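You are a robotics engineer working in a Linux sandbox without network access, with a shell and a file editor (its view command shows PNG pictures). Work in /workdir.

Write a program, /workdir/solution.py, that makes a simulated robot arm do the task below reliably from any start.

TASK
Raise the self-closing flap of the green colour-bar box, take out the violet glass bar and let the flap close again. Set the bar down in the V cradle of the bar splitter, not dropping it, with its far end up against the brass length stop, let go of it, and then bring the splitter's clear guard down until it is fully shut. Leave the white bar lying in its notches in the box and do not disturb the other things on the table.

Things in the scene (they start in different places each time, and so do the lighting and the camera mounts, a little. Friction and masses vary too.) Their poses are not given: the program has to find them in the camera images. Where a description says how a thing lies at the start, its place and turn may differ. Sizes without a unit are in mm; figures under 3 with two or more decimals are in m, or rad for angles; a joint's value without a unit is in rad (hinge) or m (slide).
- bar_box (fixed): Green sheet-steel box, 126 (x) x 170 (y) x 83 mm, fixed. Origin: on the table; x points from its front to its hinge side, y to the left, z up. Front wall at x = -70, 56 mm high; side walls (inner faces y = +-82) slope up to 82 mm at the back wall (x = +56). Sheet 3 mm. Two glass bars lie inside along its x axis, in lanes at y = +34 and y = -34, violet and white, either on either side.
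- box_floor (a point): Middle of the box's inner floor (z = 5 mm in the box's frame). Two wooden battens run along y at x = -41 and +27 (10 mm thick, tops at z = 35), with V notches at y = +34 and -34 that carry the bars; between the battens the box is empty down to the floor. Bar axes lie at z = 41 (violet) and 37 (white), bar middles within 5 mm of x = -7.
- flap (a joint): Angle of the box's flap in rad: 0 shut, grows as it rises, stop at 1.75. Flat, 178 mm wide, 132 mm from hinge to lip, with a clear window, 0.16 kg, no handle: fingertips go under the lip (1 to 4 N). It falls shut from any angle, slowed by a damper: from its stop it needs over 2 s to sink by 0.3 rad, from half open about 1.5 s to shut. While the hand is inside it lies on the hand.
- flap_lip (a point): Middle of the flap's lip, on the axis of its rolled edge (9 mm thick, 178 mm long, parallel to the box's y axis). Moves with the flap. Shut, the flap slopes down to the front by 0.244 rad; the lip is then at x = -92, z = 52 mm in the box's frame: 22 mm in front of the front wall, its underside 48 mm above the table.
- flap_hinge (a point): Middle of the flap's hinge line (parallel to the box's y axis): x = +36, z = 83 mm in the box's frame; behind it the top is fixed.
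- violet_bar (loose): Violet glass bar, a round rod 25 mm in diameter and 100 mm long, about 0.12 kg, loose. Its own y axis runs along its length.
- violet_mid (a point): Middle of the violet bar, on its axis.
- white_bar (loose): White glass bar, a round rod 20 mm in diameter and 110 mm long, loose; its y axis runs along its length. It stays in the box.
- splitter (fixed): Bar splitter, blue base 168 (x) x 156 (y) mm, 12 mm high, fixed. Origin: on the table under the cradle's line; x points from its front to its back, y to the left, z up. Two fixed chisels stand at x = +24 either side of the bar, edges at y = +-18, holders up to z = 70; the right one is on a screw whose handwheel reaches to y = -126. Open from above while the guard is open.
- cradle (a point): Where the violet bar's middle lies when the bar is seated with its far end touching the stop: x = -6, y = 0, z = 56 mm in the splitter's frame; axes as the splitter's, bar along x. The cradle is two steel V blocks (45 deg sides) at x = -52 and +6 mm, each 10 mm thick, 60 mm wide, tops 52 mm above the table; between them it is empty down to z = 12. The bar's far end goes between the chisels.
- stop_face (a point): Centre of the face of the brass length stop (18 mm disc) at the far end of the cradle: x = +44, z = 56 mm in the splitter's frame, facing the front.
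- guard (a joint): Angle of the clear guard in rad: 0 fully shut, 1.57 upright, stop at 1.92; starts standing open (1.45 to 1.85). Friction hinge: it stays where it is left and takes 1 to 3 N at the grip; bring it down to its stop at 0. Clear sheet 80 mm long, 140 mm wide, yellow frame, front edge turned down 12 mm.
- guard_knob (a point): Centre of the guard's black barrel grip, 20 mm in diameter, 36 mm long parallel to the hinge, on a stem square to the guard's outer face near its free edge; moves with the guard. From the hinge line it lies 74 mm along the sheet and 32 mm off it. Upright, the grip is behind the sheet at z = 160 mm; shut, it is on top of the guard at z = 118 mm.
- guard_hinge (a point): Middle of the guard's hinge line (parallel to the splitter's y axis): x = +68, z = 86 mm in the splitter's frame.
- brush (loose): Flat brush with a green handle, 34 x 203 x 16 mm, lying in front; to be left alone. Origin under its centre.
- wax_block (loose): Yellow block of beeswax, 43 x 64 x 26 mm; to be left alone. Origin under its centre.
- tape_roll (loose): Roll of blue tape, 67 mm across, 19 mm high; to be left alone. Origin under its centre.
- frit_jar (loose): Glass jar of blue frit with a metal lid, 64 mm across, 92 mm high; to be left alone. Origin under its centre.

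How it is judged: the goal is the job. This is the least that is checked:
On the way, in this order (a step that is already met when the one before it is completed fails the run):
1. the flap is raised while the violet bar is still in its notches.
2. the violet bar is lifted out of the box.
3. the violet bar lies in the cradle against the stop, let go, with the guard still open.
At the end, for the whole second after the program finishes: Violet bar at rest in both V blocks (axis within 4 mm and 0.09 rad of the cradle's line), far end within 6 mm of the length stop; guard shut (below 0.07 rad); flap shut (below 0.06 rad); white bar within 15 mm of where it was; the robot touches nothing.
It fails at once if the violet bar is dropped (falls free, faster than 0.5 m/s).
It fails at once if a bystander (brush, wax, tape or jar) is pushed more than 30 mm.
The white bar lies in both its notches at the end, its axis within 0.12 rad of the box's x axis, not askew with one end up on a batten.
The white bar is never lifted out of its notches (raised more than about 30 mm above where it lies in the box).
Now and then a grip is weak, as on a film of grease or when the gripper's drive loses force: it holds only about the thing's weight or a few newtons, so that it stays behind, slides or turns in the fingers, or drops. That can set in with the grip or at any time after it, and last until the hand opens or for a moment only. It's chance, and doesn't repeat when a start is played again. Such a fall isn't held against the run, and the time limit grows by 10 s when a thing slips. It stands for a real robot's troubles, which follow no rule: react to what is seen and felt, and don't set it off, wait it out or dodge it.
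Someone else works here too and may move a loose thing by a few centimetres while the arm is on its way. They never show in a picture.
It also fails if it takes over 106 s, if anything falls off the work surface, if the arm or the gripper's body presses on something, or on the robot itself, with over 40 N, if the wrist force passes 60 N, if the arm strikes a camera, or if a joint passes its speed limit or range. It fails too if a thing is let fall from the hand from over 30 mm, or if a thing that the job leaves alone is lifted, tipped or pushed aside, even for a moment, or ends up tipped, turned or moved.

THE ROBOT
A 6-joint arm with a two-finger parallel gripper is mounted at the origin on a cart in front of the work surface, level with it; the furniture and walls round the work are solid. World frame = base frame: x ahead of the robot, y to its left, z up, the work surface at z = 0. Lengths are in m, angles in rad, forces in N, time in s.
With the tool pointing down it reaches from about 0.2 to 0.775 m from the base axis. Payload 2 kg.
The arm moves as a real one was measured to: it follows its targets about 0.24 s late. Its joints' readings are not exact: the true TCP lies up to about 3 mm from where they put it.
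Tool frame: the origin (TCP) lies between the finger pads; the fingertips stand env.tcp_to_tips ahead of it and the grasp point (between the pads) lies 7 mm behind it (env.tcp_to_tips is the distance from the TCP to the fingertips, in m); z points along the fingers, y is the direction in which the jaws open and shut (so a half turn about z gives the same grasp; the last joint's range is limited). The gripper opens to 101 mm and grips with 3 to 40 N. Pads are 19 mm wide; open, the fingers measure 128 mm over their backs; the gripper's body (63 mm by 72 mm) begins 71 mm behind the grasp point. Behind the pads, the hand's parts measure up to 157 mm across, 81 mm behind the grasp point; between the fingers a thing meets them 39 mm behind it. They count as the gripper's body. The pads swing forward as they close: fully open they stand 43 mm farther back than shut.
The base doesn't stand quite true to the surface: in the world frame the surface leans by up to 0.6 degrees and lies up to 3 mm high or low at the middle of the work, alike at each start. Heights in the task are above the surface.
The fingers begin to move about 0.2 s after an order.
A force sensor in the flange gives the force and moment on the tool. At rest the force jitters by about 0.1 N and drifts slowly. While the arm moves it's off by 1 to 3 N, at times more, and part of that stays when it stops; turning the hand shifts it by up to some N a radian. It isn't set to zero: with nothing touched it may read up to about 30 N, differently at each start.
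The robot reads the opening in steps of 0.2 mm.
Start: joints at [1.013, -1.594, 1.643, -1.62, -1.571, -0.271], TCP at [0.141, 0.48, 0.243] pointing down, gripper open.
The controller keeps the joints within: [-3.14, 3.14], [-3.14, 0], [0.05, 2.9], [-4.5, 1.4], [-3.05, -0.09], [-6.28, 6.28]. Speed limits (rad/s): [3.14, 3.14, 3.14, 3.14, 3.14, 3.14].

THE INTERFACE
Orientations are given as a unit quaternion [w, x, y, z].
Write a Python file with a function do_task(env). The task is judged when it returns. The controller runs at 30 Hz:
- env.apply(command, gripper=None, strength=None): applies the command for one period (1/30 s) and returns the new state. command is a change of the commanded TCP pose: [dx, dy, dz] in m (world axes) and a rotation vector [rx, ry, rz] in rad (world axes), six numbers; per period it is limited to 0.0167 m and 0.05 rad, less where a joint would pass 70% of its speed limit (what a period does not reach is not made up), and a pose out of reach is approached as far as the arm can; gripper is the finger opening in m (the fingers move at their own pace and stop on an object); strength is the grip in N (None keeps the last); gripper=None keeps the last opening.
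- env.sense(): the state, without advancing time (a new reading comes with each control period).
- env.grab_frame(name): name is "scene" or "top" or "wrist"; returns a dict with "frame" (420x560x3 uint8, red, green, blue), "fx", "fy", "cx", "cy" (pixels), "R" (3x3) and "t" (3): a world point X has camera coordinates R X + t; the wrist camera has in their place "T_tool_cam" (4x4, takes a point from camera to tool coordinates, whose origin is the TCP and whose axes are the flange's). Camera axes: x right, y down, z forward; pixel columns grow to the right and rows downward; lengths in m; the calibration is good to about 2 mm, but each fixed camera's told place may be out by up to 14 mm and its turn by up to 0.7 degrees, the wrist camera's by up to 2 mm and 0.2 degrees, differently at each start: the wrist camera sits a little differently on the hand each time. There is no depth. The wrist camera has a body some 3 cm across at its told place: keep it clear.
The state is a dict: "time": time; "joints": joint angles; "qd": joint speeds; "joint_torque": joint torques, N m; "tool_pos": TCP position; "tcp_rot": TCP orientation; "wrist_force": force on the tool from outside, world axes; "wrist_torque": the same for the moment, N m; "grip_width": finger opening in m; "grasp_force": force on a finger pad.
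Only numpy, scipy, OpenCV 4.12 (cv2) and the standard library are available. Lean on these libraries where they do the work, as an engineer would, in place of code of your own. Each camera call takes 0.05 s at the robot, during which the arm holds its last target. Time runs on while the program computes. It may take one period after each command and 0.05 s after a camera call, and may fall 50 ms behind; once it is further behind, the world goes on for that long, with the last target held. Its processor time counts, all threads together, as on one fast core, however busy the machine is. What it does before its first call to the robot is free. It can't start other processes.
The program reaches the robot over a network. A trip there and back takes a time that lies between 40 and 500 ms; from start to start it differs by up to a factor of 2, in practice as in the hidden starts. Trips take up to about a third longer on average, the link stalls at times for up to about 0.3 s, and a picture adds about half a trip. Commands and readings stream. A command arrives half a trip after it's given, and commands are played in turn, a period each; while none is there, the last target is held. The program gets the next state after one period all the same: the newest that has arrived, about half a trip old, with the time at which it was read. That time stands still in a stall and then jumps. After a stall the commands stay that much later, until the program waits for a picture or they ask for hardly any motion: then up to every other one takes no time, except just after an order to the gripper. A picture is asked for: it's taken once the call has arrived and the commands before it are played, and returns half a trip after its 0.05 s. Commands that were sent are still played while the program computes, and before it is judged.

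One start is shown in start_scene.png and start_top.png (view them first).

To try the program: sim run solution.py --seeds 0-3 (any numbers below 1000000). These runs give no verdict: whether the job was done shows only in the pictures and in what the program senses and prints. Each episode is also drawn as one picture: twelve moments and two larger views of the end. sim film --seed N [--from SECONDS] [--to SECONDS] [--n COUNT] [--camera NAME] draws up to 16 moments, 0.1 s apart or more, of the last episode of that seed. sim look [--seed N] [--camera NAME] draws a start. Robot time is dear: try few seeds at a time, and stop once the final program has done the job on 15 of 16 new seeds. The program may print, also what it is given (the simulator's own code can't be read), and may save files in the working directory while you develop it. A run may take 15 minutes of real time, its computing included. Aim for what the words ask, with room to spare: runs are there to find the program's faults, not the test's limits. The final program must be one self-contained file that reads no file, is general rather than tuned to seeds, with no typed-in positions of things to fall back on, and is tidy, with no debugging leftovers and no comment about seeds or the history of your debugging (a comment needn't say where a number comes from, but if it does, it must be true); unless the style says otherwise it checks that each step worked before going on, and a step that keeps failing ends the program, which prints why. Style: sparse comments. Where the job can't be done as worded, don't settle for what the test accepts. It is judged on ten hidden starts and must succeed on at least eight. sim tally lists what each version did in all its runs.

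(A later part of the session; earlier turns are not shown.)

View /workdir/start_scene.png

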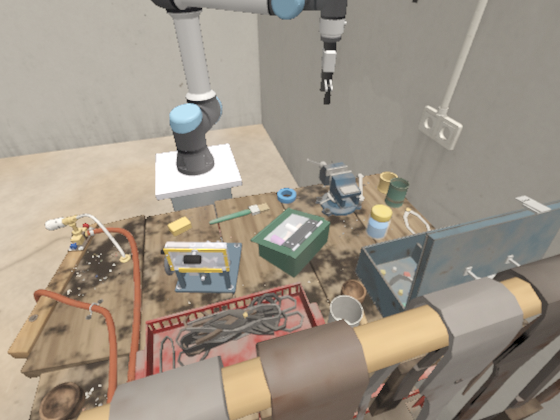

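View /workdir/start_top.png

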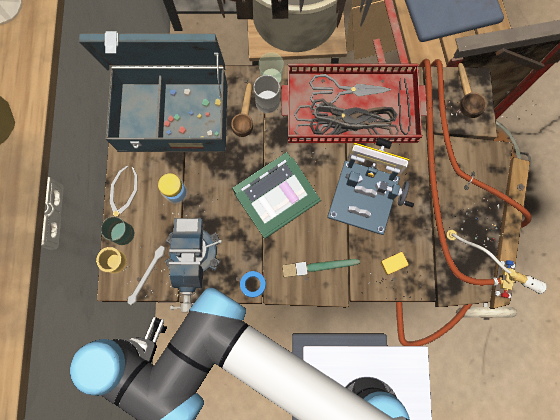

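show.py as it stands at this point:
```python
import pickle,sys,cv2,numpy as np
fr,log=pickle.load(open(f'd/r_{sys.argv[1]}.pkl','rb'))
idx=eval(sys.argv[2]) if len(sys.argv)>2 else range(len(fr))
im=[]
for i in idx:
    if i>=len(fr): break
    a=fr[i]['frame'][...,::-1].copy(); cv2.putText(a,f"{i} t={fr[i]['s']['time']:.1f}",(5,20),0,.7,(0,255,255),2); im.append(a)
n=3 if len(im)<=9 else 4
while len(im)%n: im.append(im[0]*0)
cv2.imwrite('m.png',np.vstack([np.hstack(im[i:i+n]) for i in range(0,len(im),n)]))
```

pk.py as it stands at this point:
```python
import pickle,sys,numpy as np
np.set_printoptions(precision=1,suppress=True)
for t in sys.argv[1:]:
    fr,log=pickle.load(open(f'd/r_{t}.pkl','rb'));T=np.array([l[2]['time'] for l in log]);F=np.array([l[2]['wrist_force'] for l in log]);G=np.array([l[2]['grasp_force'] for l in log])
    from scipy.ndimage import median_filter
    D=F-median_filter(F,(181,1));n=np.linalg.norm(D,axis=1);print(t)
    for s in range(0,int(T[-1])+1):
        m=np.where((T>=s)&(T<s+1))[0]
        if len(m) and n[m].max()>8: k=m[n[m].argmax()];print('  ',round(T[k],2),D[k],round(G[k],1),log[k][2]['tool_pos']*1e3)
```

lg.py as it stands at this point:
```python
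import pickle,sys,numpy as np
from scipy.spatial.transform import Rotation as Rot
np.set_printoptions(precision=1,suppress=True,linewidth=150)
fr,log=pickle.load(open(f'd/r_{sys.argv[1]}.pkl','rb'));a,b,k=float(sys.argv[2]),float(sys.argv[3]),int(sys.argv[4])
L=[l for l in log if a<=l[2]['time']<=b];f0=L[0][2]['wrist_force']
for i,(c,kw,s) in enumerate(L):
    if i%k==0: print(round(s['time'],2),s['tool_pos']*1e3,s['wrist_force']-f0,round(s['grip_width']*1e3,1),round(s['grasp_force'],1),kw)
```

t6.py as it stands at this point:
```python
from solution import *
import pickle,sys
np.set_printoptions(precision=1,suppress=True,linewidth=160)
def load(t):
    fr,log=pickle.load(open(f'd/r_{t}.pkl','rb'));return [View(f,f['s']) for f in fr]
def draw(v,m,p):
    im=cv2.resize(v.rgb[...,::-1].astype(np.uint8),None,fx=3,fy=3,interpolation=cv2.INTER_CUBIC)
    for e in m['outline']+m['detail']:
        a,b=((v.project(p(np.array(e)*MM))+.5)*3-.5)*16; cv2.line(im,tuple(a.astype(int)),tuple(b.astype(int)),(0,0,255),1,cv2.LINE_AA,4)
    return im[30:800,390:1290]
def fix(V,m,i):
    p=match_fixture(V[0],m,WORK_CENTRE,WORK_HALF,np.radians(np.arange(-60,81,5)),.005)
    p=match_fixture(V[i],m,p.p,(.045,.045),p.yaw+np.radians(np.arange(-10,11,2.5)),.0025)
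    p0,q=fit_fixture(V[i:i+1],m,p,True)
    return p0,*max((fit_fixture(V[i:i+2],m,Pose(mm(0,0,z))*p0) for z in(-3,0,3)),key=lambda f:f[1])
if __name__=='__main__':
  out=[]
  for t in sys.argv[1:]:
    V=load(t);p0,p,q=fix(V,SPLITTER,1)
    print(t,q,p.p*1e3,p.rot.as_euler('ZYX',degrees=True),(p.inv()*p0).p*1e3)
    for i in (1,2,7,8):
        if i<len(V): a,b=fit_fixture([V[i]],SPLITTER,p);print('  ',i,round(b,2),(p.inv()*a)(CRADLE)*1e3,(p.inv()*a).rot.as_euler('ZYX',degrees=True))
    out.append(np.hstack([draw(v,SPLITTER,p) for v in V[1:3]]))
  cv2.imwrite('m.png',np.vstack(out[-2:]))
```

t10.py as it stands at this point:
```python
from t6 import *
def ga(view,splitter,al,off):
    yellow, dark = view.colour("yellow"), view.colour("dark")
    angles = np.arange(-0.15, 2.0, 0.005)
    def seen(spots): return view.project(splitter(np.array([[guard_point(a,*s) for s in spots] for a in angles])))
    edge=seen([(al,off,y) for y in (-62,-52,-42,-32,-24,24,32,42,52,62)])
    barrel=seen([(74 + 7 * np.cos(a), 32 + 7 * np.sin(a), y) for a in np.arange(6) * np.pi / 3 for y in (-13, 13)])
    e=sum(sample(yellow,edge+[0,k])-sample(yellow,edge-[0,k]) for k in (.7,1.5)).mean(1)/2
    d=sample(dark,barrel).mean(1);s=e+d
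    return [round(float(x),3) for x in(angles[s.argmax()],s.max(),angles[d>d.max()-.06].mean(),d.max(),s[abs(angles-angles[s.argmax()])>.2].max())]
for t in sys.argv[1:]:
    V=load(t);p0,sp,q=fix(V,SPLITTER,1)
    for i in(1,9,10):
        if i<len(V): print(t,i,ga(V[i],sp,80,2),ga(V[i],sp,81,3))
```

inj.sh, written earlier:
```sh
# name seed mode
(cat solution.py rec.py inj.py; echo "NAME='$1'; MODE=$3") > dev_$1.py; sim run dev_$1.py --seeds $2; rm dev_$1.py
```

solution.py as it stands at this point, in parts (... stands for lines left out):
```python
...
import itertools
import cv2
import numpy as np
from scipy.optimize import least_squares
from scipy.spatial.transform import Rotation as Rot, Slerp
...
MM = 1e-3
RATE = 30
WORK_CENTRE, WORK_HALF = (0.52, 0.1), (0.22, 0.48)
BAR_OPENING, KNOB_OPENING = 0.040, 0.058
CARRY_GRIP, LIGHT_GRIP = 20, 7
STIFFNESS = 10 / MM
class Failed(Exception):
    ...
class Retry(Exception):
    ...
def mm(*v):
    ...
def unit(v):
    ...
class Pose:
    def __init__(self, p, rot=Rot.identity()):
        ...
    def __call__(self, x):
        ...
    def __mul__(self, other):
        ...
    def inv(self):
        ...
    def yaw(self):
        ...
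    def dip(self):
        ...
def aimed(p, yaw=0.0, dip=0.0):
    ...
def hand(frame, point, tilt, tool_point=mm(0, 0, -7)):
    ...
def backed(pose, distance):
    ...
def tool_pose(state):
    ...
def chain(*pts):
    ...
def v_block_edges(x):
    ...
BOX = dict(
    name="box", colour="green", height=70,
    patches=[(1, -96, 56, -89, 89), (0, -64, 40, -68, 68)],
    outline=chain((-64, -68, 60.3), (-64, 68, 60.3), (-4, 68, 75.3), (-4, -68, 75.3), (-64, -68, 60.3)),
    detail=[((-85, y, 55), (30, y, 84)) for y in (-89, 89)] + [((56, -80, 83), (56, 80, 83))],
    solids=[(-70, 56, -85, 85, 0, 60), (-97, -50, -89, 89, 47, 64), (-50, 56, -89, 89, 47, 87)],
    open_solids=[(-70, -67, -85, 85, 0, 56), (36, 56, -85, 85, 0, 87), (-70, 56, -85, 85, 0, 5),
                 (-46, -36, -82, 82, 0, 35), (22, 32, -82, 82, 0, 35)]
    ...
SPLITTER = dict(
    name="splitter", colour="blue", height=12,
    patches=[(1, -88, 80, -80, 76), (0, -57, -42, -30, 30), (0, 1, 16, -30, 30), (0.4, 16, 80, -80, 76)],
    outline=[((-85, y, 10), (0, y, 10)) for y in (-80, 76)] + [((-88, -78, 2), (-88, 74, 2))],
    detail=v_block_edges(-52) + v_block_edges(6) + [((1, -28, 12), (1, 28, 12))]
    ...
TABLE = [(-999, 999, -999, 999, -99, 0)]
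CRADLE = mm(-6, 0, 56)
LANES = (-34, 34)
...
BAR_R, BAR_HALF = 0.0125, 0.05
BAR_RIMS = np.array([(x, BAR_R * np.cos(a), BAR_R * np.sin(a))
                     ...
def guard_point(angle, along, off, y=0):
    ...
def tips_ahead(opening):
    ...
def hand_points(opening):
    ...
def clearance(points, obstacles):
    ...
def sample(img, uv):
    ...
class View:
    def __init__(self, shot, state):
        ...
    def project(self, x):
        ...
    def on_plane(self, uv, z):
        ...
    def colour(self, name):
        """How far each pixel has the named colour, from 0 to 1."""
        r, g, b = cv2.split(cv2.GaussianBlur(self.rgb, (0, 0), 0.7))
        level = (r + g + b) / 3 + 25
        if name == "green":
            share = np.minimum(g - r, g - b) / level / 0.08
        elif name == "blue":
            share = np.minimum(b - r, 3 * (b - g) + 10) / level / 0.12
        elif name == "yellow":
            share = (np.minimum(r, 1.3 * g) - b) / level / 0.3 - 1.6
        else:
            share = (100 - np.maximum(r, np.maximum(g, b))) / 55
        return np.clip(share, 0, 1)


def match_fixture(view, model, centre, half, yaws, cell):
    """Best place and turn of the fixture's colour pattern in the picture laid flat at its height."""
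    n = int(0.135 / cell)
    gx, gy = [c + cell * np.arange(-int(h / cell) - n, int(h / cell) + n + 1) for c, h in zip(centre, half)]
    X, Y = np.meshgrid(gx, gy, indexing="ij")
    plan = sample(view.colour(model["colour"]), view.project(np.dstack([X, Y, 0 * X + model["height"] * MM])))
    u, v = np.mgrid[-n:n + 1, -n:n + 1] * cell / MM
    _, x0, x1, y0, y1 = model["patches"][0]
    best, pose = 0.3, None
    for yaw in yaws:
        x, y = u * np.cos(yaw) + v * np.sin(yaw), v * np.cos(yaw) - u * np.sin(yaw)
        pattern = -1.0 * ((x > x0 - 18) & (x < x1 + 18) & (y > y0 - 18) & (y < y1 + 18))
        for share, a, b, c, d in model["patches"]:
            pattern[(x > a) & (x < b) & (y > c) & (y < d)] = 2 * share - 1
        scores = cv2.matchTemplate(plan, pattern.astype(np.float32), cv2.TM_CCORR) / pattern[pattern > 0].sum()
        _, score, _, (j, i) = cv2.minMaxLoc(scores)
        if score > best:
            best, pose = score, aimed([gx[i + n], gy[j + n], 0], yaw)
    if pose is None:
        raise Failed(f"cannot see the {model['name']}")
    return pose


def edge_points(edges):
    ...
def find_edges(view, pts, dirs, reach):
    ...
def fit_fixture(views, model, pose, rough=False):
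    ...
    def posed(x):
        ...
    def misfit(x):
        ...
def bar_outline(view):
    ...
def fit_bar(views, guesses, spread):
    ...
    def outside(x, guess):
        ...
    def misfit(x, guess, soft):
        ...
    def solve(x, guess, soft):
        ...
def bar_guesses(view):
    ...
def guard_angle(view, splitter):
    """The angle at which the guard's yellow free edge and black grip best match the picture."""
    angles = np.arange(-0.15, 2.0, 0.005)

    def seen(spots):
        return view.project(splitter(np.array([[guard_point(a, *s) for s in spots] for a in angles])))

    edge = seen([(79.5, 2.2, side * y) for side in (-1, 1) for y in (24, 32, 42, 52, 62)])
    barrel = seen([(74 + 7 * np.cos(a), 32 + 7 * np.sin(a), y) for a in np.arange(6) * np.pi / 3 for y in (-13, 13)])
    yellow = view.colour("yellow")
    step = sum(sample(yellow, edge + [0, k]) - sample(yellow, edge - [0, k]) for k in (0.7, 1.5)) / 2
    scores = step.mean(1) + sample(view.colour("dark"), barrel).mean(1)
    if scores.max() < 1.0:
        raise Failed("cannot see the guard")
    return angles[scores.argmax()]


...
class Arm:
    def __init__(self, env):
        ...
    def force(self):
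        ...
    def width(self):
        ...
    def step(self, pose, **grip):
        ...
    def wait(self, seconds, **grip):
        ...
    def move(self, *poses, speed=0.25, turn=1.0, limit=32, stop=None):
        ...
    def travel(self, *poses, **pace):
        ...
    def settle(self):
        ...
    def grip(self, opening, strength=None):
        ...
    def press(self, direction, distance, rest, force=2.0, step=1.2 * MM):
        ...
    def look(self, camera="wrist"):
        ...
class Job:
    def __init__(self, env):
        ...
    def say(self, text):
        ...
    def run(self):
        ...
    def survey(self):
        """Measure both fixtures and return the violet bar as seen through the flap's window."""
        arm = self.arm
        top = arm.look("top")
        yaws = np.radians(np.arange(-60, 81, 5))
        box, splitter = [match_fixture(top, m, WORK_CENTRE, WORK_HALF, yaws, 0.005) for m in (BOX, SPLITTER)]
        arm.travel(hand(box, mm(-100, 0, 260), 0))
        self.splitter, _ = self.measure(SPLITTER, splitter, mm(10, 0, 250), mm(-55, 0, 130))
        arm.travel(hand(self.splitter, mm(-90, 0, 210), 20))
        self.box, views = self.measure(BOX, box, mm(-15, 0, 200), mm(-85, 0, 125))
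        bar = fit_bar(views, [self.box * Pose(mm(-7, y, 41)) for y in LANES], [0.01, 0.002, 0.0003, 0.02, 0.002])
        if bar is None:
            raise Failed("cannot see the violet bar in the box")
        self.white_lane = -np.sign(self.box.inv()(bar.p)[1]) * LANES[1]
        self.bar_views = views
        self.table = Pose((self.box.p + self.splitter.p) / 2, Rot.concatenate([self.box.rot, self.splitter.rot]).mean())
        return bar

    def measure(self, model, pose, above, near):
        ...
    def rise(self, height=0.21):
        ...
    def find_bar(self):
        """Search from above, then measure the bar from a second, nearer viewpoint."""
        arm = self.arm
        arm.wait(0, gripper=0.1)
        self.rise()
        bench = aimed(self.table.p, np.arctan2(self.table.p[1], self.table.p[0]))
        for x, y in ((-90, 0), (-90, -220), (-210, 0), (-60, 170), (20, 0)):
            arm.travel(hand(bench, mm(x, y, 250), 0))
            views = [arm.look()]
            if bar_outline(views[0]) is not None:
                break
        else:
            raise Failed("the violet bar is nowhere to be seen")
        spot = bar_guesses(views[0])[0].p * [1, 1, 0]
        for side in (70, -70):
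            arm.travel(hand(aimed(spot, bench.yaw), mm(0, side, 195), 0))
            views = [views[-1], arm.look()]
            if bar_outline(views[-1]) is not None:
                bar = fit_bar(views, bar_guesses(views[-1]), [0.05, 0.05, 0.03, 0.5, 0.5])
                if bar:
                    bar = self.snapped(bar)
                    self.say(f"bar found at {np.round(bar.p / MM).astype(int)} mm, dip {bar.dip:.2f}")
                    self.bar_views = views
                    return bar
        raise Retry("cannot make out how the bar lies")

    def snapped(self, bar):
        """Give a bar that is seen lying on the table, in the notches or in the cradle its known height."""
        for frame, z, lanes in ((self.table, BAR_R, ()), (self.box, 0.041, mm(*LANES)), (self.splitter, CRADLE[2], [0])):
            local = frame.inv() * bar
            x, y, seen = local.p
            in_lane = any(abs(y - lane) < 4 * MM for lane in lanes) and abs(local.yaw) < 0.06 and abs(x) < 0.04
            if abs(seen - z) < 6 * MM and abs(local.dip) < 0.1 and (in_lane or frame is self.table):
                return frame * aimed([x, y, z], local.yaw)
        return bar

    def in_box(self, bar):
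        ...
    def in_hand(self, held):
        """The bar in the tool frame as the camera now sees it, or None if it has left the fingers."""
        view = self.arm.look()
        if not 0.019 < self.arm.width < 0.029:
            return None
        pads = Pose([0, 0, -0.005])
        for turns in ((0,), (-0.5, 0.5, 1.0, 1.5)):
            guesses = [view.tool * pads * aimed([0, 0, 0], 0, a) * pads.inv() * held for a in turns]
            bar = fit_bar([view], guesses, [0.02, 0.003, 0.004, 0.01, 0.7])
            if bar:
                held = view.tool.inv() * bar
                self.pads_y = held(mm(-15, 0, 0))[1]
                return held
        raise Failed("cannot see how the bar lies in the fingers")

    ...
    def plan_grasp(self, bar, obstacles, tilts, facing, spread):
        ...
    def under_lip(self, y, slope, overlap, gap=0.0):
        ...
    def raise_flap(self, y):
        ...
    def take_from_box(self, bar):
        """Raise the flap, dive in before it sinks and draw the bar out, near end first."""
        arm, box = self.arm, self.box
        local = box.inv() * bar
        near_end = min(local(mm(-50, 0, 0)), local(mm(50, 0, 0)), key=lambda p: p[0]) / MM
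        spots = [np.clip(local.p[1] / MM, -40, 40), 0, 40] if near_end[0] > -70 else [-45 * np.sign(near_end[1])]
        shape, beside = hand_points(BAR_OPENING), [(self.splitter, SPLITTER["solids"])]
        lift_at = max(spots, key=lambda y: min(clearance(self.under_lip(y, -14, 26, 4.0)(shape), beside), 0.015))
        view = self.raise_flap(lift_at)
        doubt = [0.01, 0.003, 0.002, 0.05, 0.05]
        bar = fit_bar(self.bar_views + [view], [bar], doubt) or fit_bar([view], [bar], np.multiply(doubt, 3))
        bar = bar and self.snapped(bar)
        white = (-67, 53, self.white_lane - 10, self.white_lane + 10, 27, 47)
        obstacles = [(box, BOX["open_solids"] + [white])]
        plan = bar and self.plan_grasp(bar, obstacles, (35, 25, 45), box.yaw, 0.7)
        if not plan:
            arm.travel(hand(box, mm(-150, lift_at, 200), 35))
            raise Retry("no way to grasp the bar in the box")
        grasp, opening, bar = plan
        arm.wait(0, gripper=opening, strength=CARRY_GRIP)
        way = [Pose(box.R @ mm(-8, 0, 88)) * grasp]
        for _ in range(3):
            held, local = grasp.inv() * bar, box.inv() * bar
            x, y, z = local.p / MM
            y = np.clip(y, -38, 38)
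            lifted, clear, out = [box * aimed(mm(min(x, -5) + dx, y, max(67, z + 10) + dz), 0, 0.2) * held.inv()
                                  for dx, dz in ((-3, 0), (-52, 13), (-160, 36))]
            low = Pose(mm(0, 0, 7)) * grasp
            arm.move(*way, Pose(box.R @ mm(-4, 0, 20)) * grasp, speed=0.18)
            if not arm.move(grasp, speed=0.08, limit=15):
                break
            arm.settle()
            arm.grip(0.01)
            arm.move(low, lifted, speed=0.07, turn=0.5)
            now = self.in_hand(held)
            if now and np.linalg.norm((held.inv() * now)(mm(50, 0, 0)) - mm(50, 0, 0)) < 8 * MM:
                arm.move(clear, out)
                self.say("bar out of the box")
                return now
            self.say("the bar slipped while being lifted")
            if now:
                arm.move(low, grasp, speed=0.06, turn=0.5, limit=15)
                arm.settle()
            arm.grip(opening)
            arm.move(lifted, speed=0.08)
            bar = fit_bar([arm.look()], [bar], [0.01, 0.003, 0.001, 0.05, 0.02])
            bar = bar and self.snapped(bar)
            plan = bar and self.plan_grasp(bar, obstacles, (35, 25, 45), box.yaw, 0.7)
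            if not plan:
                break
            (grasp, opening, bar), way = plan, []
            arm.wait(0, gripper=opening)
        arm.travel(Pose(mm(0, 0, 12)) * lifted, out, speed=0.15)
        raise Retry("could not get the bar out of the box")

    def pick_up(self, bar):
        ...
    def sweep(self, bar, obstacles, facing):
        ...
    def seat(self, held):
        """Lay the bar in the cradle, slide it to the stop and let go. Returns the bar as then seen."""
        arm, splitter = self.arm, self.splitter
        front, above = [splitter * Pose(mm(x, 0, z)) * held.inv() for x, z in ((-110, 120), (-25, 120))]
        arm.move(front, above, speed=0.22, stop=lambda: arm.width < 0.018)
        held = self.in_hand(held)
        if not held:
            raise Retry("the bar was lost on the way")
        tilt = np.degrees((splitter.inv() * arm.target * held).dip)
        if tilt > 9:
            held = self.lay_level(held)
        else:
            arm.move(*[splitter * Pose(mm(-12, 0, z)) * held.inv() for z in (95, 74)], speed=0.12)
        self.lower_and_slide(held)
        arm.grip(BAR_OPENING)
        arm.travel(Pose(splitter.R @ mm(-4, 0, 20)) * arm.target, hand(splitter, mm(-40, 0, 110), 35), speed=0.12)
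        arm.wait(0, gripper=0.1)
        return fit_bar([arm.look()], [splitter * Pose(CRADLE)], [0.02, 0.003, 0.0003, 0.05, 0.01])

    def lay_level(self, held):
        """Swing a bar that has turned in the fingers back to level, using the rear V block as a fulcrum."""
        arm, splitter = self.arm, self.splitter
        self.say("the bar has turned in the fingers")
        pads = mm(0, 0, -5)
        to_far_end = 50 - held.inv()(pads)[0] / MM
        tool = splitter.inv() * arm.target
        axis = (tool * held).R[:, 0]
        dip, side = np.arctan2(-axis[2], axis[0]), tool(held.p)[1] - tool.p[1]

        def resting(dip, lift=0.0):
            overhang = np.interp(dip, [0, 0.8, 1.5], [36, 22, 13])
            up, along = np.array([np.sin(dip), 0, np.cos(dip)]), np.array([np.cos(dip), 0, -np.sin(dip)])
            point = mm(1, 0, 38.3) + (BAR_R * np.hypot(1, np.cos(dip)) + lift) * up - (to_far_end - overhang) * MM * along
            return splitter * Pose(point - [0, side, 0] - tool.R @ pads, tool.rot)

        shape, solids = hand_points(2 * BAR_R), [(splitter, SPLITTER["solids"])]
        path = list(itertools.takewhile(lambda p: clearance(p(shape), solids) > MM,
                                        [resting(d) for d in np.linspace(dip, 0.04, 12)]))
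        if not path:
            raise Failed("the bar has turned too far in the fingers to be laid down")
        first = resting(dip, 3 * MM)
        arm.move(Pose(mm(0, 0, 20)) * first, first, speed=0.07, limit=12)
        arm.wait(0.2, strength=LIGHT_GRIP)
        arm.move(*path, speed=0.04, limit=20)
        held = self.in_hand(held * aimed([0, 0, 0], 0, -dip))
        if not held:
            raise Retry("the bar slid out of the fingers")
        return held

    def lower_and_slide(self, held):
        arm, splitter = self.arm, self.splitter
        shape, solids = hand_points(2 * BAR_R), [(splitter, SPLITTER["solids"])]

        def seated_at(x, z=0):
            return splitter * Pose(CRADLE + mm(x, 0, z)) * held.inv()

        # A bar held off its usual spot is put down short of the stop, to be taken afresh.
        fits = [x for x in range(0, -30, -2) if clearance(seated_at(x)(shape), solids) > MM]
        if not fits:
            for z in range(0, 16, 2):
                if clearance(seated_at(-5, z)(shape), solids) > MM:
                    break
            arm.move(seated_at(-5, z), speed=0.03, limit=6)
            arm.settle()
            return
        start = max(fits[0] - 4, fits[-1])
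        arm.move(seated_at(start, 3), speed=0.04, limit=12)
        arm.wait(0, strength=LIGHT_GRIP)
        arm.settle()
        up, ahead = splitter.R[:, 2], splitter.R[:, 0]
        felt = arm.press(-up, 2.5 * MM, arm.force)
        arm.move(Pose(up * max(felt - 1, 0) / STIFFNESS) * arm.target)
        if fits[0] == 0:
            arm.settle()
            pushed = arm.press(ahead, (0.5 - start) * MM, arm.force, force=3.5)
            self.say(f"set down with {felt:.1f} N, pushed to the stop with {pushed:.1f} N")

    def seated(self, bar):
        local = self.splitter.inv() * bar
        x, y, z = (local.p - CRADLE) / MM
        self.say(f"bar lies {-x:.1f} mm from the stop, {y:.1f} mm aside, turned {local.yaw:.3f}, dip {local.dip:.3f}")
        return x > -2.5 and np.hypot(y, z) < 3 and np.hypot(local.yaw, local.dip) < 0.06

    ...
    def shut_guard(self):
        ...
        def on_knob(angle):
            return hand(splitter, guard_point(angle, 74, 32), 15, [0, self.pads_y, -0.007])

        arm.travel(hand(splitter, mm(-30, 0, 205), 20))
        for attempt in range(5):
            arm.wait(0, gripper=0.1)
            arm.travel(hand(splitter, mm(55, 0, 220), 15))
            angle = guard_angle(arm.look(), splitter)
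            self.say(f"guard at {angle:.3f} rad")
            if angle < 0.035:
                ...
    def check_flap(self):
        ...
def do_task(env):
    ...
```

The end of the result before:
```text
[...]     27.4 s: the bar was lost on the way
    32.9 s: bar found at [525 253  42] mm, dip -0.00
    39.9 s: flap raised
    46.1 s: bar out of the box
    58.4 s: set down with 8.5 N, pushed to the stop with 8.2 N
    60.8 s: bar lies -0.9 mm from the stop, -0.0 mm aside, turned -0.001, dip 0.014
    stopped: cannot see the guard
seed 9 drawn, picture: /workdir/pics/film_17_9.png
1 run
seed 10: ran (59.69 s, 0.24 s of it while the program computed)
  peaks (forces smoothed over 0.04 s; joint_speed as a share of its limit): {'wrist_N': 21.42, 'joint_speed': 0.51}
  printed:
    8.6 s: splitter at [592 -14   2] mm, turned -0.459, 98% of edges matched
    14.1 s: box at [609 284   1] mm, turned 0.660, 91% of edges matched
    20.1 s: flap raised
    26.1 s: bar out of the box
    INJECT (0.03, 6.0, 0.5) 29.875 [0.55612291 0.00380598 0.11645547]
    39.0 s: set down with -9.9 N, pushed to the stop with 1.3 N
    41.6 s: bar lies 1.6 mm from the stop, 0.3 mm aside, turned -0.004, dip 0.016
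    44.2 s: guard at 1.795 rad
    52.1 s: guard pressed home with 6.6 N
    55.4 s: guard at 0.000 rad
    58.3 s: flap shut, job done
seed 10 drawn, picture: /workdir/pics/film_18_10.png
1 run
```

```bash
cd /workdir; python3 show.py E "range(6,18)"; python3 pk.py D E F; python3 lg.py D 22.5 28 8
```

View /workdir/m.png

```text
D
   23.36 [  3.9 -10.2   4.1] 5.9 [541.7 296.7  38.6]
   24.56 [-1.5  0.2  8.9] 6.9 [539.7 293.5  60.7]
   29.36 [  4.7 -11.1   3.8] 5.8 [541.6 296.8  38.5]
   40.39 [-11.1   3.2   6.6] 9.1 [491.7  49.1  54.4]
   52.33 [-4.7  0.  11.3] 9.0 [503.   43.8 109. ]
   53.19 [-4.4 -0.4 11.8] 9.0 [503.   43.8 109. ]
E
   23.18 [  7.4 -13.2   5.8] 6.8 [538.  270.2  38.3]
   43.01 [-12.8   3.5   6.3] 6.1 [537.7 266.6  38. ]
   54.63 [-4.9  1.1  7.1] 8.9 [575.4   5.8  54.2]
   58.81 [-9.   2.5  5.4] 9.0 [581.2   3.2  54.4]
F
   23.0 [-10.9   6.5   5.8] 5.9 [613.7 244.4  39. ]
   30.99 [-12.5   3.8  18.5] 17.2 [569.4  -2.5  63.2]
   31.02 [-12.    3.5  19.6] 17.7 [569.6  -2.6  62.9]
   32.8 [-4.2  0.4 11.2] 9.5 [570.4  -3.   56.9]
   47.09 [ -5.1 -11.3   2.7] 9.8 [695.  -65.2 148.8]
   51.92 [-3.2  0.8  7.6] 9.9 [585.1 -10.4 109.4]
   52.56 [-3.6  0.5  8.8] 9.8 [585.1 -10.4 109.4]
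22.52 [541.  296.1  43.1] [0. 0. 0.] 40.0 0.0 {}
22.8 [541.5 296.7  39.1] [-0.1 -0.9  0.6] 40.0 0.0 {}
23.07 [541.6 296.8  38.6] [-0.3 -0.7  0.5] 40.0 0.0 {}
23.33 [541.6 296.8  38.6] [-0.4 -0.6  0.7] 27.5 0.0 {}
23.6 [541.9 296.6  38.8] [ 1.2 -2.   0.7] 24.4 9.6 {}
23.85 [541.9 296.6  38.7] [ 0.8 -2.2  0.6] 24.7 6.1 {}
24.12 [541.5 296.5  41.3] [ 0.2 -2.2 -1.1] 24.7 5.7 {}
24.39 [540.5 294.8  52.1] [-1.2 -1.3  0.1] 23.7 5.3 {}
24.65 [538.7 292.7  63.8] [ 0.1 -1.3 -0.7] 10.1 0.2 {}
24.93 [537.2 291.7  66.9] [ 0.3 -0.6 -0.8] 10.1 0.0 {}
25.57 [537.  291.5  67.4] [ 0.3 -0.4 -0.9] 10.1 0.0 {}
25.84 [537.  291.5  67.4] [ 0.3 -0.1 -0.7] 12.0 0.0 {}
26.06 [537.  291.5  67.4] [ 0.2 -0.3 -0.5] 39.0 0.0 {}
26.37 [537.  291.5  67.4] [ 0.3 -0.1 -1. ] 40.0 0.0 {}
26.64 [537.  291.5  67.4] [ 0.4 -0.2 -0.7] 40.0 0.0 {}
27.28 [537.  291.5  67.4] [ 0.3 -0.4 -0.7] 40.0 0.0 {}
27.57 [537.1 291.5  67.4] [ 0.3 -0.3 -0.8] 40.0 0.0 {}
27.82 [538.4 292.7  63.7] [ 1.1  0.3 -0.1] 40.0 0.0 {}
```

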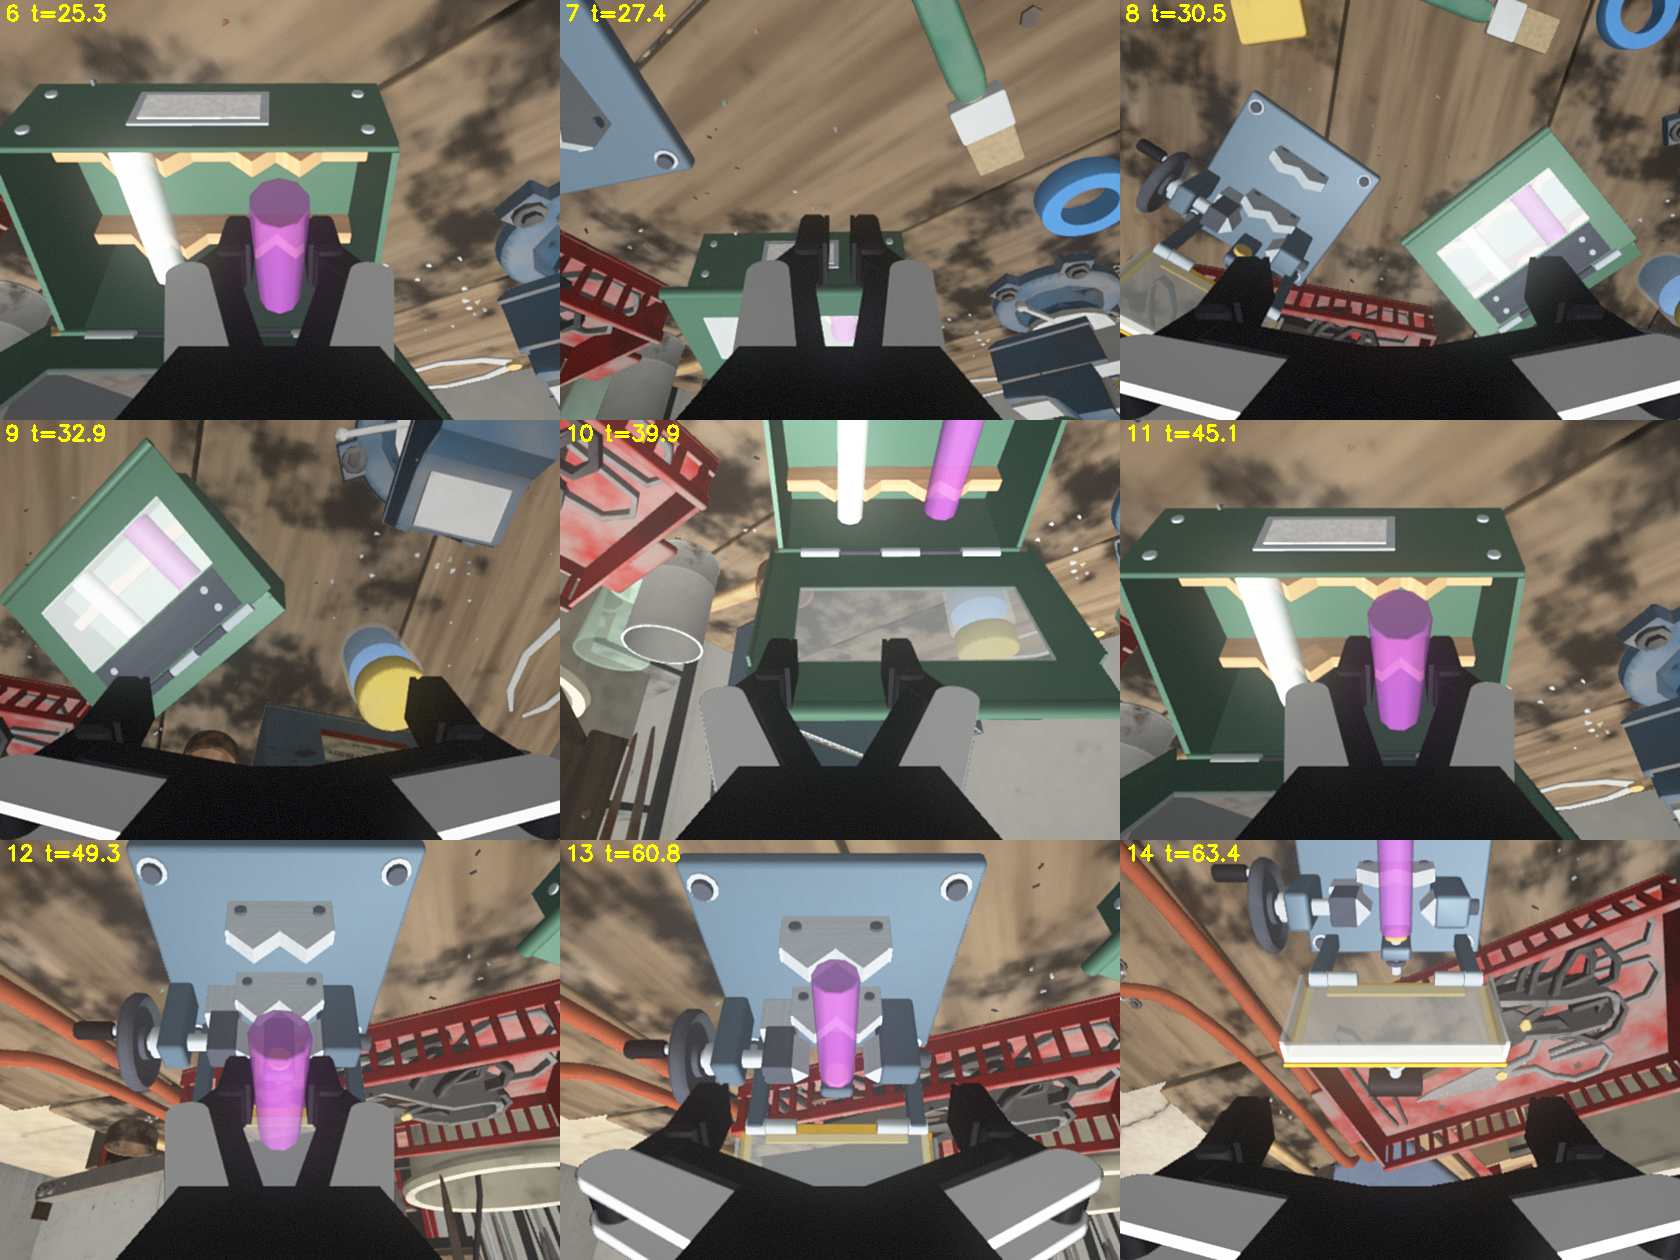

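```bash
cd /workdir; python3 - <<'E'
exec(open('ed.py').read())
rep("share = (np.minimum(r, 1.3 * g) - b) / level / 0.3 - 1.6","share = (np.minimum(r, g) - b - 35) / 50")
rep("(100 - np.maximum(r, np.maximum(g, b))) / 55","(140 - np.maximum(r, np.maximum(g, b))) / 100")
save()
E
cat > t10.py <<'E'
from t6 import *
def ga(view,splitter):
    yellow, dark = view.colour("yellow"), view.colour("dark")
    angles = np.arange(-0.15, 2.0, 0.005)
    def seen(spots): return view.project(splitter(np.array([[guard_point(a,*s) for s in spots] for a in angles])))
    edge=seen([(79.5,2.2,y) for y in (-62,-52,-42,-32,-24,24,32,42,52,62)])
    barrel=seen([(74 + 7 * np.cos(a), 32 + 7 * np.sin(a), y) for a in np.arange(6) * np.pi / 3 for y in (-13, 13)])
    e=sum(sample(yellow,edge+[0,k])-sample(yellow,edge-[0,k]) for k in (.7,1.5)).mean(1)/2
    d=sample(dark,barrel).mean(1);s=e+d;k=s.argmax()
    return [round(float(x),3) for x in(angles[k],s.max(),e[k],d[k],s[abs(angles-angles[k])>.2].max())]
for t in sys.argv[1:]:
    V=load(t);p0,sp,q=fix(V,SPLITTER,1);b0,box,qb=fix(V,BOX,3)
    vi=[]
    for v in V[3:5]:
        c=sample(v.rgb,v.project(box(np.array([[mm(x,y+dy,41) for x in range(-35,-10,4) for dy in(-5,0,5)] for y in LANES]))));vi.append((np.minimum(c[...,0],c[...,2])-c[...,1]).mean(1))
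    print(t,np.ravel(vi),[ga(v,sp) for v in V if abs((sp.inv()*v.tool).p[0]-.057)<.005 and abs((sp.inv()*v.tool).p[1])<.005])
E
python3 t10.py s1a 967 4972 9389 910 3906 A B C D E F
rm pics/look_*; for s in $(seq 20 59); do sim look --seed $s --camera top >/dev/null; done; cat > t12.py <<'E'
from t6 import *
import glob,re,solution
fr,_=pickle.load(open('d/r_A.pkl','rb'))
src=open('solution.py').read().replace('''cannot see the {model['name']}")\n    return pose''','''cannot see the {model['name']}")\n    return best,pose''');exec(src)
for n in sorted(glob.glob('pics/look_*')):
    f=dict(fr[0]);f['frame']=cv2.imread(n)[...,::-1];v=View(f,f['s'])
    for m in BOX,SPLITTER:
        s,p=match_fixture(v,m,WORK_CENTRE,WORK_HALF,np.radians(np.arange(-60,81,5)),.005);print(round(s,2),p.p*1e3,round(np.degrees(p.yaw)),end=' | ')
    print(n)
E
python3 t12.py
```

```text
s1a [27.2 -3.8 30.2 -3.5] [[1.715, 1.86, 0.88, 0.98, 0.784], [-0.005, 1.838, 0.856, 0.982, 0.779]]
967 [23.7 -1.9 23.8 -1.5] [[1.77, 1.883, 0.913, 0.97, 0.953], [-0.025, 1.889, 0.91, 0.98, 0.718]]
4972 [24.4 -1.6 31.9 -1.5] [[1.765, 1.709, 0.943, 0.766, 0.713], [0.0, 1.774, 0.935, 0.838, 0.587]]
9389 [27.2 -1.7 23.9 -1.4] [[1.875, 1.515, 0.91, 0.605, 0.389], [0.0, 1.731, 0.934, 0.798, 0.721]]
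910 [-1.2 28.5 -0.8 26.2] [[1.595, 1.74, 0.872, 0.867, 0.654], [0.01, 1.829, 0.923, 0.906, 0.725]]
3906 [27.3 -1.3 27.8 -0.9] [[1.83, 1.699, 0.861, 0.838, 0.591], [0.0, 1.763, 0.877, 0.887, 0.641]]
A [-3.9 22.2 -2.2 21.8] [[1.695, 1.747, 1.0, 0.747, 0.681], [0.0, 1.803, 0.887, 0.916, 0.68]]
B [18.8 -4.2 21.9 -4.8] [[1.66, 1.649, 0.878, 0.771, 0.537], [-0.02, 1.443, 0.884, 0.559, 0.442]]
C [-3.2 21.2 -2.8 20.9] [[1.74, 1.754, 0.899, 0.854, 0.763], [0.0, 1.819, 0.878, 0.941, 0.938]]
D [-3.2 21.  -2.7 20.9] [[1.74, 1.764, 0.91, 0.854, 0.761], [0.0, 1.82, 0.881, 0.939, 0.936]]
E [-2.2 26.5 -0.7 24.8] [[1.79, 1.47, 0.945, 0.525, 0.522]]
F [32.8 -5.6 32.9 -7.2] [[1.79, 1.865, 0.898, 0.967, 0.94], [-0.02, 1.891, 0.916, 0.975, 0.708]]
0.49 [605. 320.   0.] 40 | 0.76 [525. -45.   0.] -20 | pics/look_11.png
0.68 [605. 290.   0.] 35 | 0.71 [505.  50.   0.] -30 | pics/look_12.png
0.7 [575. 315.   0.] 45 | 0.74 [510. -55.   0.] -25 | pics/look_13.png
0.66 [605. 295.   0.] 35 | 0.74 [555. -15.   0.] -20 | pics/look_14.png
0.6 [580. 245.   0.] 35 | 0.68 [525.  15.   0.] -30 | pics/look_15.png
0.61 [595. 315.   0.] 50 | 0.74 [560.   5.   0.] -20 | pics/look_16.png
0.64 [590. 305.   0.] 35 | 0.71 [515.  30.   0.] -25 | pics/look_17.png
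0.67 [600. 295.   0.] 35 | 0.68 [595. -35.   0.] -20 | pics/look_18.png
0.64 [570. 340.   0.] 45 | 0.7 [525.  55.   0.] -25 | pics/look_19.png
0.64 [575. 250.   0.] 35 | 0.76 [510.   5.   0.] -20 | pics/look_20.png
0.74 [585. 265.   0.] 40 | 0.72 [535. -50.   0.] -25 | pics/look_21.png
0.74 [605. 280.   0.] 45 | 0.73 [555. -30.   0.] -20 | pics/look_22.png
0.69 [565. 280.   0.] 45 | 0.72 [605. -30.   0.] -20 | pics/look_23.png
0.68 [575. 290.   0.] 35 | 0.74 [475. -20.   0.] -25 | pics/look_24.png
0.65 [565. 315.   0.] 45 | 0.73 [520.  25.   0.] -15 | pics/look_25.png
0.53 [560. 290.   0.] 55 | 0.75 [525. -30.   0.] -30 | pics/look_26.png
0.68 [550. 255.   0.] 35 | 0.72 [560. -75.   0.] -30 | pics/look_27.png
0.65 [540. 275.   0.] 50 | 0.71 [535.   5.   0.] -25 | pics/look_28.png
0.66 [565. 225.   0.] 40 | 0.71 [480. -55.   0.] -30 | pics/look_29.png
0.61 [585. 235.   0.] 30 | 0.66 [540. -20.   0.] -20 | pics/look_30.png
0.61 [570. 250.   0.] 25 | 0.71 [450. -65.   0.] -35 | pics/look_31.png
0.62 [580. 300.   0.] 45 | 0.76 [515. -50.   0.] -20 | pics/look_32.png
0.64 [565. 305.   0.] 45 | 0.71 [550. -40.   0.] -25 | pics/look_33.png
0.67 [580. 285.   0.] 45 | 0.7 [570. -50.   0.] -25 | pics/look_34.png
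0.65 [575. 215.   0.] 55 | 0.73 [595. -40.   0.] -20 | pics/look_35.png
0.56 [545. 240.   0.] 55 | 0.74 [515. -15.   0.] -20 | pics/look_36.png
0.57 [630. 250.   0.] 45 | 0.69 [520. -30.   0.] -30 | pics/look_37.png
0.6 [585. 220.   0.] 20 | 0.66 [575. -55.   0.] -30 | pics/look_38.png
0.74 [530. 270.   0.] 45 | 0.77 [525. -35.   0.] -20 | pics/look_39.png
0.7 [600. 265.   0.] 45 | 0.74 [565. -25.   0.] -35 | pics/look_40.png
0.65 [595. 285.   0.] 55 | 0.77 [535. -20.   0.] -25 | pics/look_41.png
0.62 [580. 245.   0.] 35 | 0.65 [615. -20.   0.] -25 | pics/look_42.png
0.63 [600. 310.   0.] 40 | 0.72 [545.  15.   0.] -20 | pics/look_43.png
0.66 [585. 290.   0.] 45 | 0.71 [530. -90.   0.] -25 | pics/look_44.png
0.74 [540. 275.   0.] 50 | 0.7 [550. -15.   0.] -20 | pics/look_45.png
0.63 [555. 360.   0.] 45 | 0.71 [600. -45.   0.] -15 | pics/look_46.png
0.69 [555. 315.   0.] 60 | 0.71 [560.  20.   0.] -20 | pics/look_47.png
0.7 [550. 290.   0.] 35 | 0.7 [550. -55.   0.] -35 | pics/look_48.png
0.59 [620. 290.   0.] 35 | 0.74 [570.  15.   0.] -20 | pics/look_49.png
0.69 [550. 265.   0.] 40 | 0.69 [575. -30.   0.] -20 | pics/look_50.png
```

```bash
cd /workdir; python3 - <<'E'
exec(open('ed.py').read())
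rep('''        bar = fit_bar(views, [self.box * Pose(mm(-7, y, 41)) for y in LANES], [0.01, 0.002, 0.0003, 0.02, 0.002])
        if bar is None:
            raise Failed("cannot see the violet bar in the box")
        self.white_lane = -np.sign(self.box.inv()(bar.p)[1]) * LANES[1]
        self.bar_views = views
''','''        lanes = self.box(np.array([[mm(x, y, 41) for x in range(-35, -10, 2)] for y in LANES]))
        r, g, b = np.mean([sample(v.rgb, v.project(lanes)).mean(1) for v in views], 0).T
        violet = np.minimum(r, b) - g
        if np.ptp(violet) < 6:
            raise Failed("cannot tell the violet bar from the white one")
        self.white_lane, self.bar_views = LANES[violet.argmin()], views
''')
rep('''.mean())
        return bar
''','''.mean())
        return self.box * Pose(mm(-7, LANES[violet.argmax()], 41))
''')
rep('''return the violet bar as seen through the flap's window."""''','''return the violet bar's place, its lane seen through the flap's window."""''')
rep('''        arm.wait(0, gripper=0.1)
        self.rise()
''','''        self.rise()
        arm.wait(0, gripper=0.1)
''')
rep('''                bar = fit_bar(views, bar_guesses(views[-1]), [0.05, 0.05, 0.03, 0.5, 0.5])
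                if bar:
                    bar = self.snapped(bar)
''','''                bar = self.locate(views, bar_guesses(views[-1]), [0.05, 0.05, 0.03, 0.5, 0.5])
                if bar:
''')
rep('''    def snapped(self, bar):
        """Give a bar that is seen lying on the table, in the notches or in the cradle its known height."""
''','''    def locate(self, views, guesses, doubt):
        """Fit the bar; if it lies on the table, in the notches or in the cradle, fit it again at that height."""
        bar = fit_bar(views, guesses, doubt)
        if not bar:
            return None
''')
rep('''                return frame * aimed([x, y, z], local.yaw)
''','''                level = frame * aimed([x, y, z], local.yaw)
                return fit_bar(views, [level], [0.01, 0.003, 1e-4, 0.05, 1e-3]) or level
''')
rep('''        bar = fit_bar(self.bar_views + [view], [bar], doubt) or fit_bar([view], [bar], np.multiply(doubt, 3))
        bar = bar and self.snapped(bar)
''','''        bar = self.locate(self.bar_views + [view], [bar], doubt) or self.locate([view], [bar], np.multiply(doubt, 2))
''')
rep('''            bar = fit_bar([arm.look()], [bar], [0.01, 0.003, 0.001, 0.05, 0.02])
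            bar = bar and self.snapped(bar)
''','''            bar = self.locate([arm.look()], [bar], doubt)
''')
rep('''        raise Failed("cannot see how the bar lies in the fingers")
''','''        self.say("the bar is felt but not clearly seen in the fingers")
        return held

    def carry(self, *poses, **pace):
        """Move with the bar, stopping if the fingers fall shut."""
        def lost():
            return self.arm.width < 0.018

        self.arm.move(*poses, stop=lost, **pace)
        if lost():
            raise Retry("the bar has dropped")
''')
rep('''((-110, 120), (-25, 120))]
        arm.move(front, above, speed=0.22, stop=lambda: arm.width < 0.018)
''','''((-95, 122), (-25, 125))]
        self.carry(front, above, speed=0.22)
''')
rep('"the bar was lost on the way"','"the bar has dropped"')
rep('''        tilt = np.degrees((splitter.inv() * arm.target * held).dip)
        if tilt > 9:''','''        if (splitter.inv() * arm.target * held).dip > 0.15:''')
rep("arm.move(*[splitter * Pose(mm(-12, 0, z))","self.carry(*[splitter * Pose(mm(-12, 0, z))")
rep("arm.move(Pose(mm(0, 0, 20)) * first, first,","self.carry(Pose(mm(0, 0, 20)) * first, first,")
rep("arm.move(*path, speed=0.04, limit=20)","self.carry(*path, speed=0.04, limit=20)")
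rep("arm.move(seated_at(start, 3), speed=0.04, limit=12)","self.carry(seated_at(start, 3), speed=0.04, limit=12)")
rep("return x > -2.5 and","return x > -1.5 and")
rep('''    if scores.max() < 1.0:
        raise Failed("cannot see the guard")
    return angles[scores.argmax()]
''','''    return angles[scores.argmax()] if scores.max() > 1.0 else None
''')
rep('''best match the picture."""''','''best match the picture, or None."""''')
rep('''            arm.travel(hand(splitter, mm(55, 0, 220), 15))
            angle = guard_angle(arm.look(), splitter)
''','''            for y in (0, 40, -40):
                arm.travel(hand(splitter, mm(55, y, 220), 15))
                if (angle := guard_angle(arm.look(), splitter)) is not None:
                    break
            else:
                raise Failed("cannot see the guard")
''')
rep("if angle < 0.035:","if angle < 0.03:")
save()
E
bash inj.sh G 40 "(0.0248,3.0,99)" > D.txt & bash inj.sh H 44 "(0.030,2.05,0.5)" > E.txt &  bash inj.sh I 33 "(0.030,4.4,0.5)" > F.txt; wait; cat D.txt E.txt F.txt
```

```text
seed 40: ran (56.42 s, 0.38 s of it while the program computed)
  peaks (forces smoothed over 0.04 s; joint_speed as a share of its limit): {'wrist_N': 11.45, 'joint_speed': 0.51}
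  printed:
    7.8 s: splitter at [513 -51   1] mm, turned -0.442, 92% of edges matched
    12.9 s: box at [568 278   0] mm, turned 0.591, 86% of edges matched
    18.5 s: flap raised
    24.2 s: bar out of the box
    INJECT (0.0248, 3.0, 99) 24.5833 [0.40280211 0.20734851 0.1016367 ]
    26.8 s: the bar has turned in the fingers
    37.1 s: set down with 3.7 N, pushed to the stop with 3.3 N
    39.2 s: bar lies -0.7 mm from the stop, 0.0 mm aside, turned -0.003, dip 0.019
    41.6 s: guard at 1.805 rad
    49.3 s: guard pressed home with 6.1 N
    52.4 s: guard at 0.005 rad
    55.0 s: flap shut, job done
seed 40 drawn, picture: /workdir/pics/film_20_40.png
1 run
seed 44: stopped at 35.60 s: the force at the wrist passed 60 N (35.6 s, 0.51 s of it while the program computed)
  peaks (forces smoothed over 0.04 s; joint_speed as a share of its limit): {'wrist_N': 61.35, 'joint_speed': 0.5}
  printed:
    8.9 s: splitter at [600 -21   3] mm, turned -0.295, 96% of edges matched
    14.5 s: box at [576 232   2] mm, turned 1.007, 96% of edges matched
    20.3 s: flap raised
    INJECT (0.03, 2.05, 0.5) 25.6167 [0.59241846 0.19347486 0.06807162]
    26.2 s: bar out of the box
    26.7 s: the bar has dropped
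    31.3 s: bar found at [516  75  14] mm, dip -0.01
    35.3 s: felt a knock, backing off
seed 44 drawn, picture: /workdir/pics/film_22_44.png
1 run
seed 33: ran (101.12 s, 1.1 s of it while the program computed)
  peaks (forces smoothed over 0.04 s; joint_speed as a share of its limit): {'wrist_N': 16.52, 'joint_speed': 0.49}
  printed:
    8.3 s: splitter at [532  -7   1] mm, turned -0.298, 91% of edges matched
    13.6 s: box at [588 318   1] mm, turned 0.792, 91% of edges matched
    19.2 s: flap raised
    25.0 s: bar out of the box
    INJECT (0.03, 4.4, 0.5) 26.8167 [0.46231163 0.01606699 0.1208841 ]
    27.7 s: the bar has dropped
    32.3 s: bar found at [503   1  56] mm, dip -0.01
    50.1 s: bar lies 10.4 mm from the stop, 0.2 mm aside, turned -0.001, dip 0.010
    58.4 s: the bar slipped while being picked up
    63.0 s: bar found at [509  -1  56] mm, dip -0.01
    81.9 s: set down with 1.4 N, pushed to the stop with 13.4 N
    84.3 s: bar lies -0.9 mm from the stop, 0.1 mm aside, turned -0.001, dip 0.010
    86.7 s: guard at 1.505 rad
    94.0 s: guard pressed home with 11.3 N
    97.0 s: guard at -0.020 rad
    99.7 s: flap shut, job done
seed 33 drawn, picture: /workdir/pics/film_21_33.png
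1 run
```

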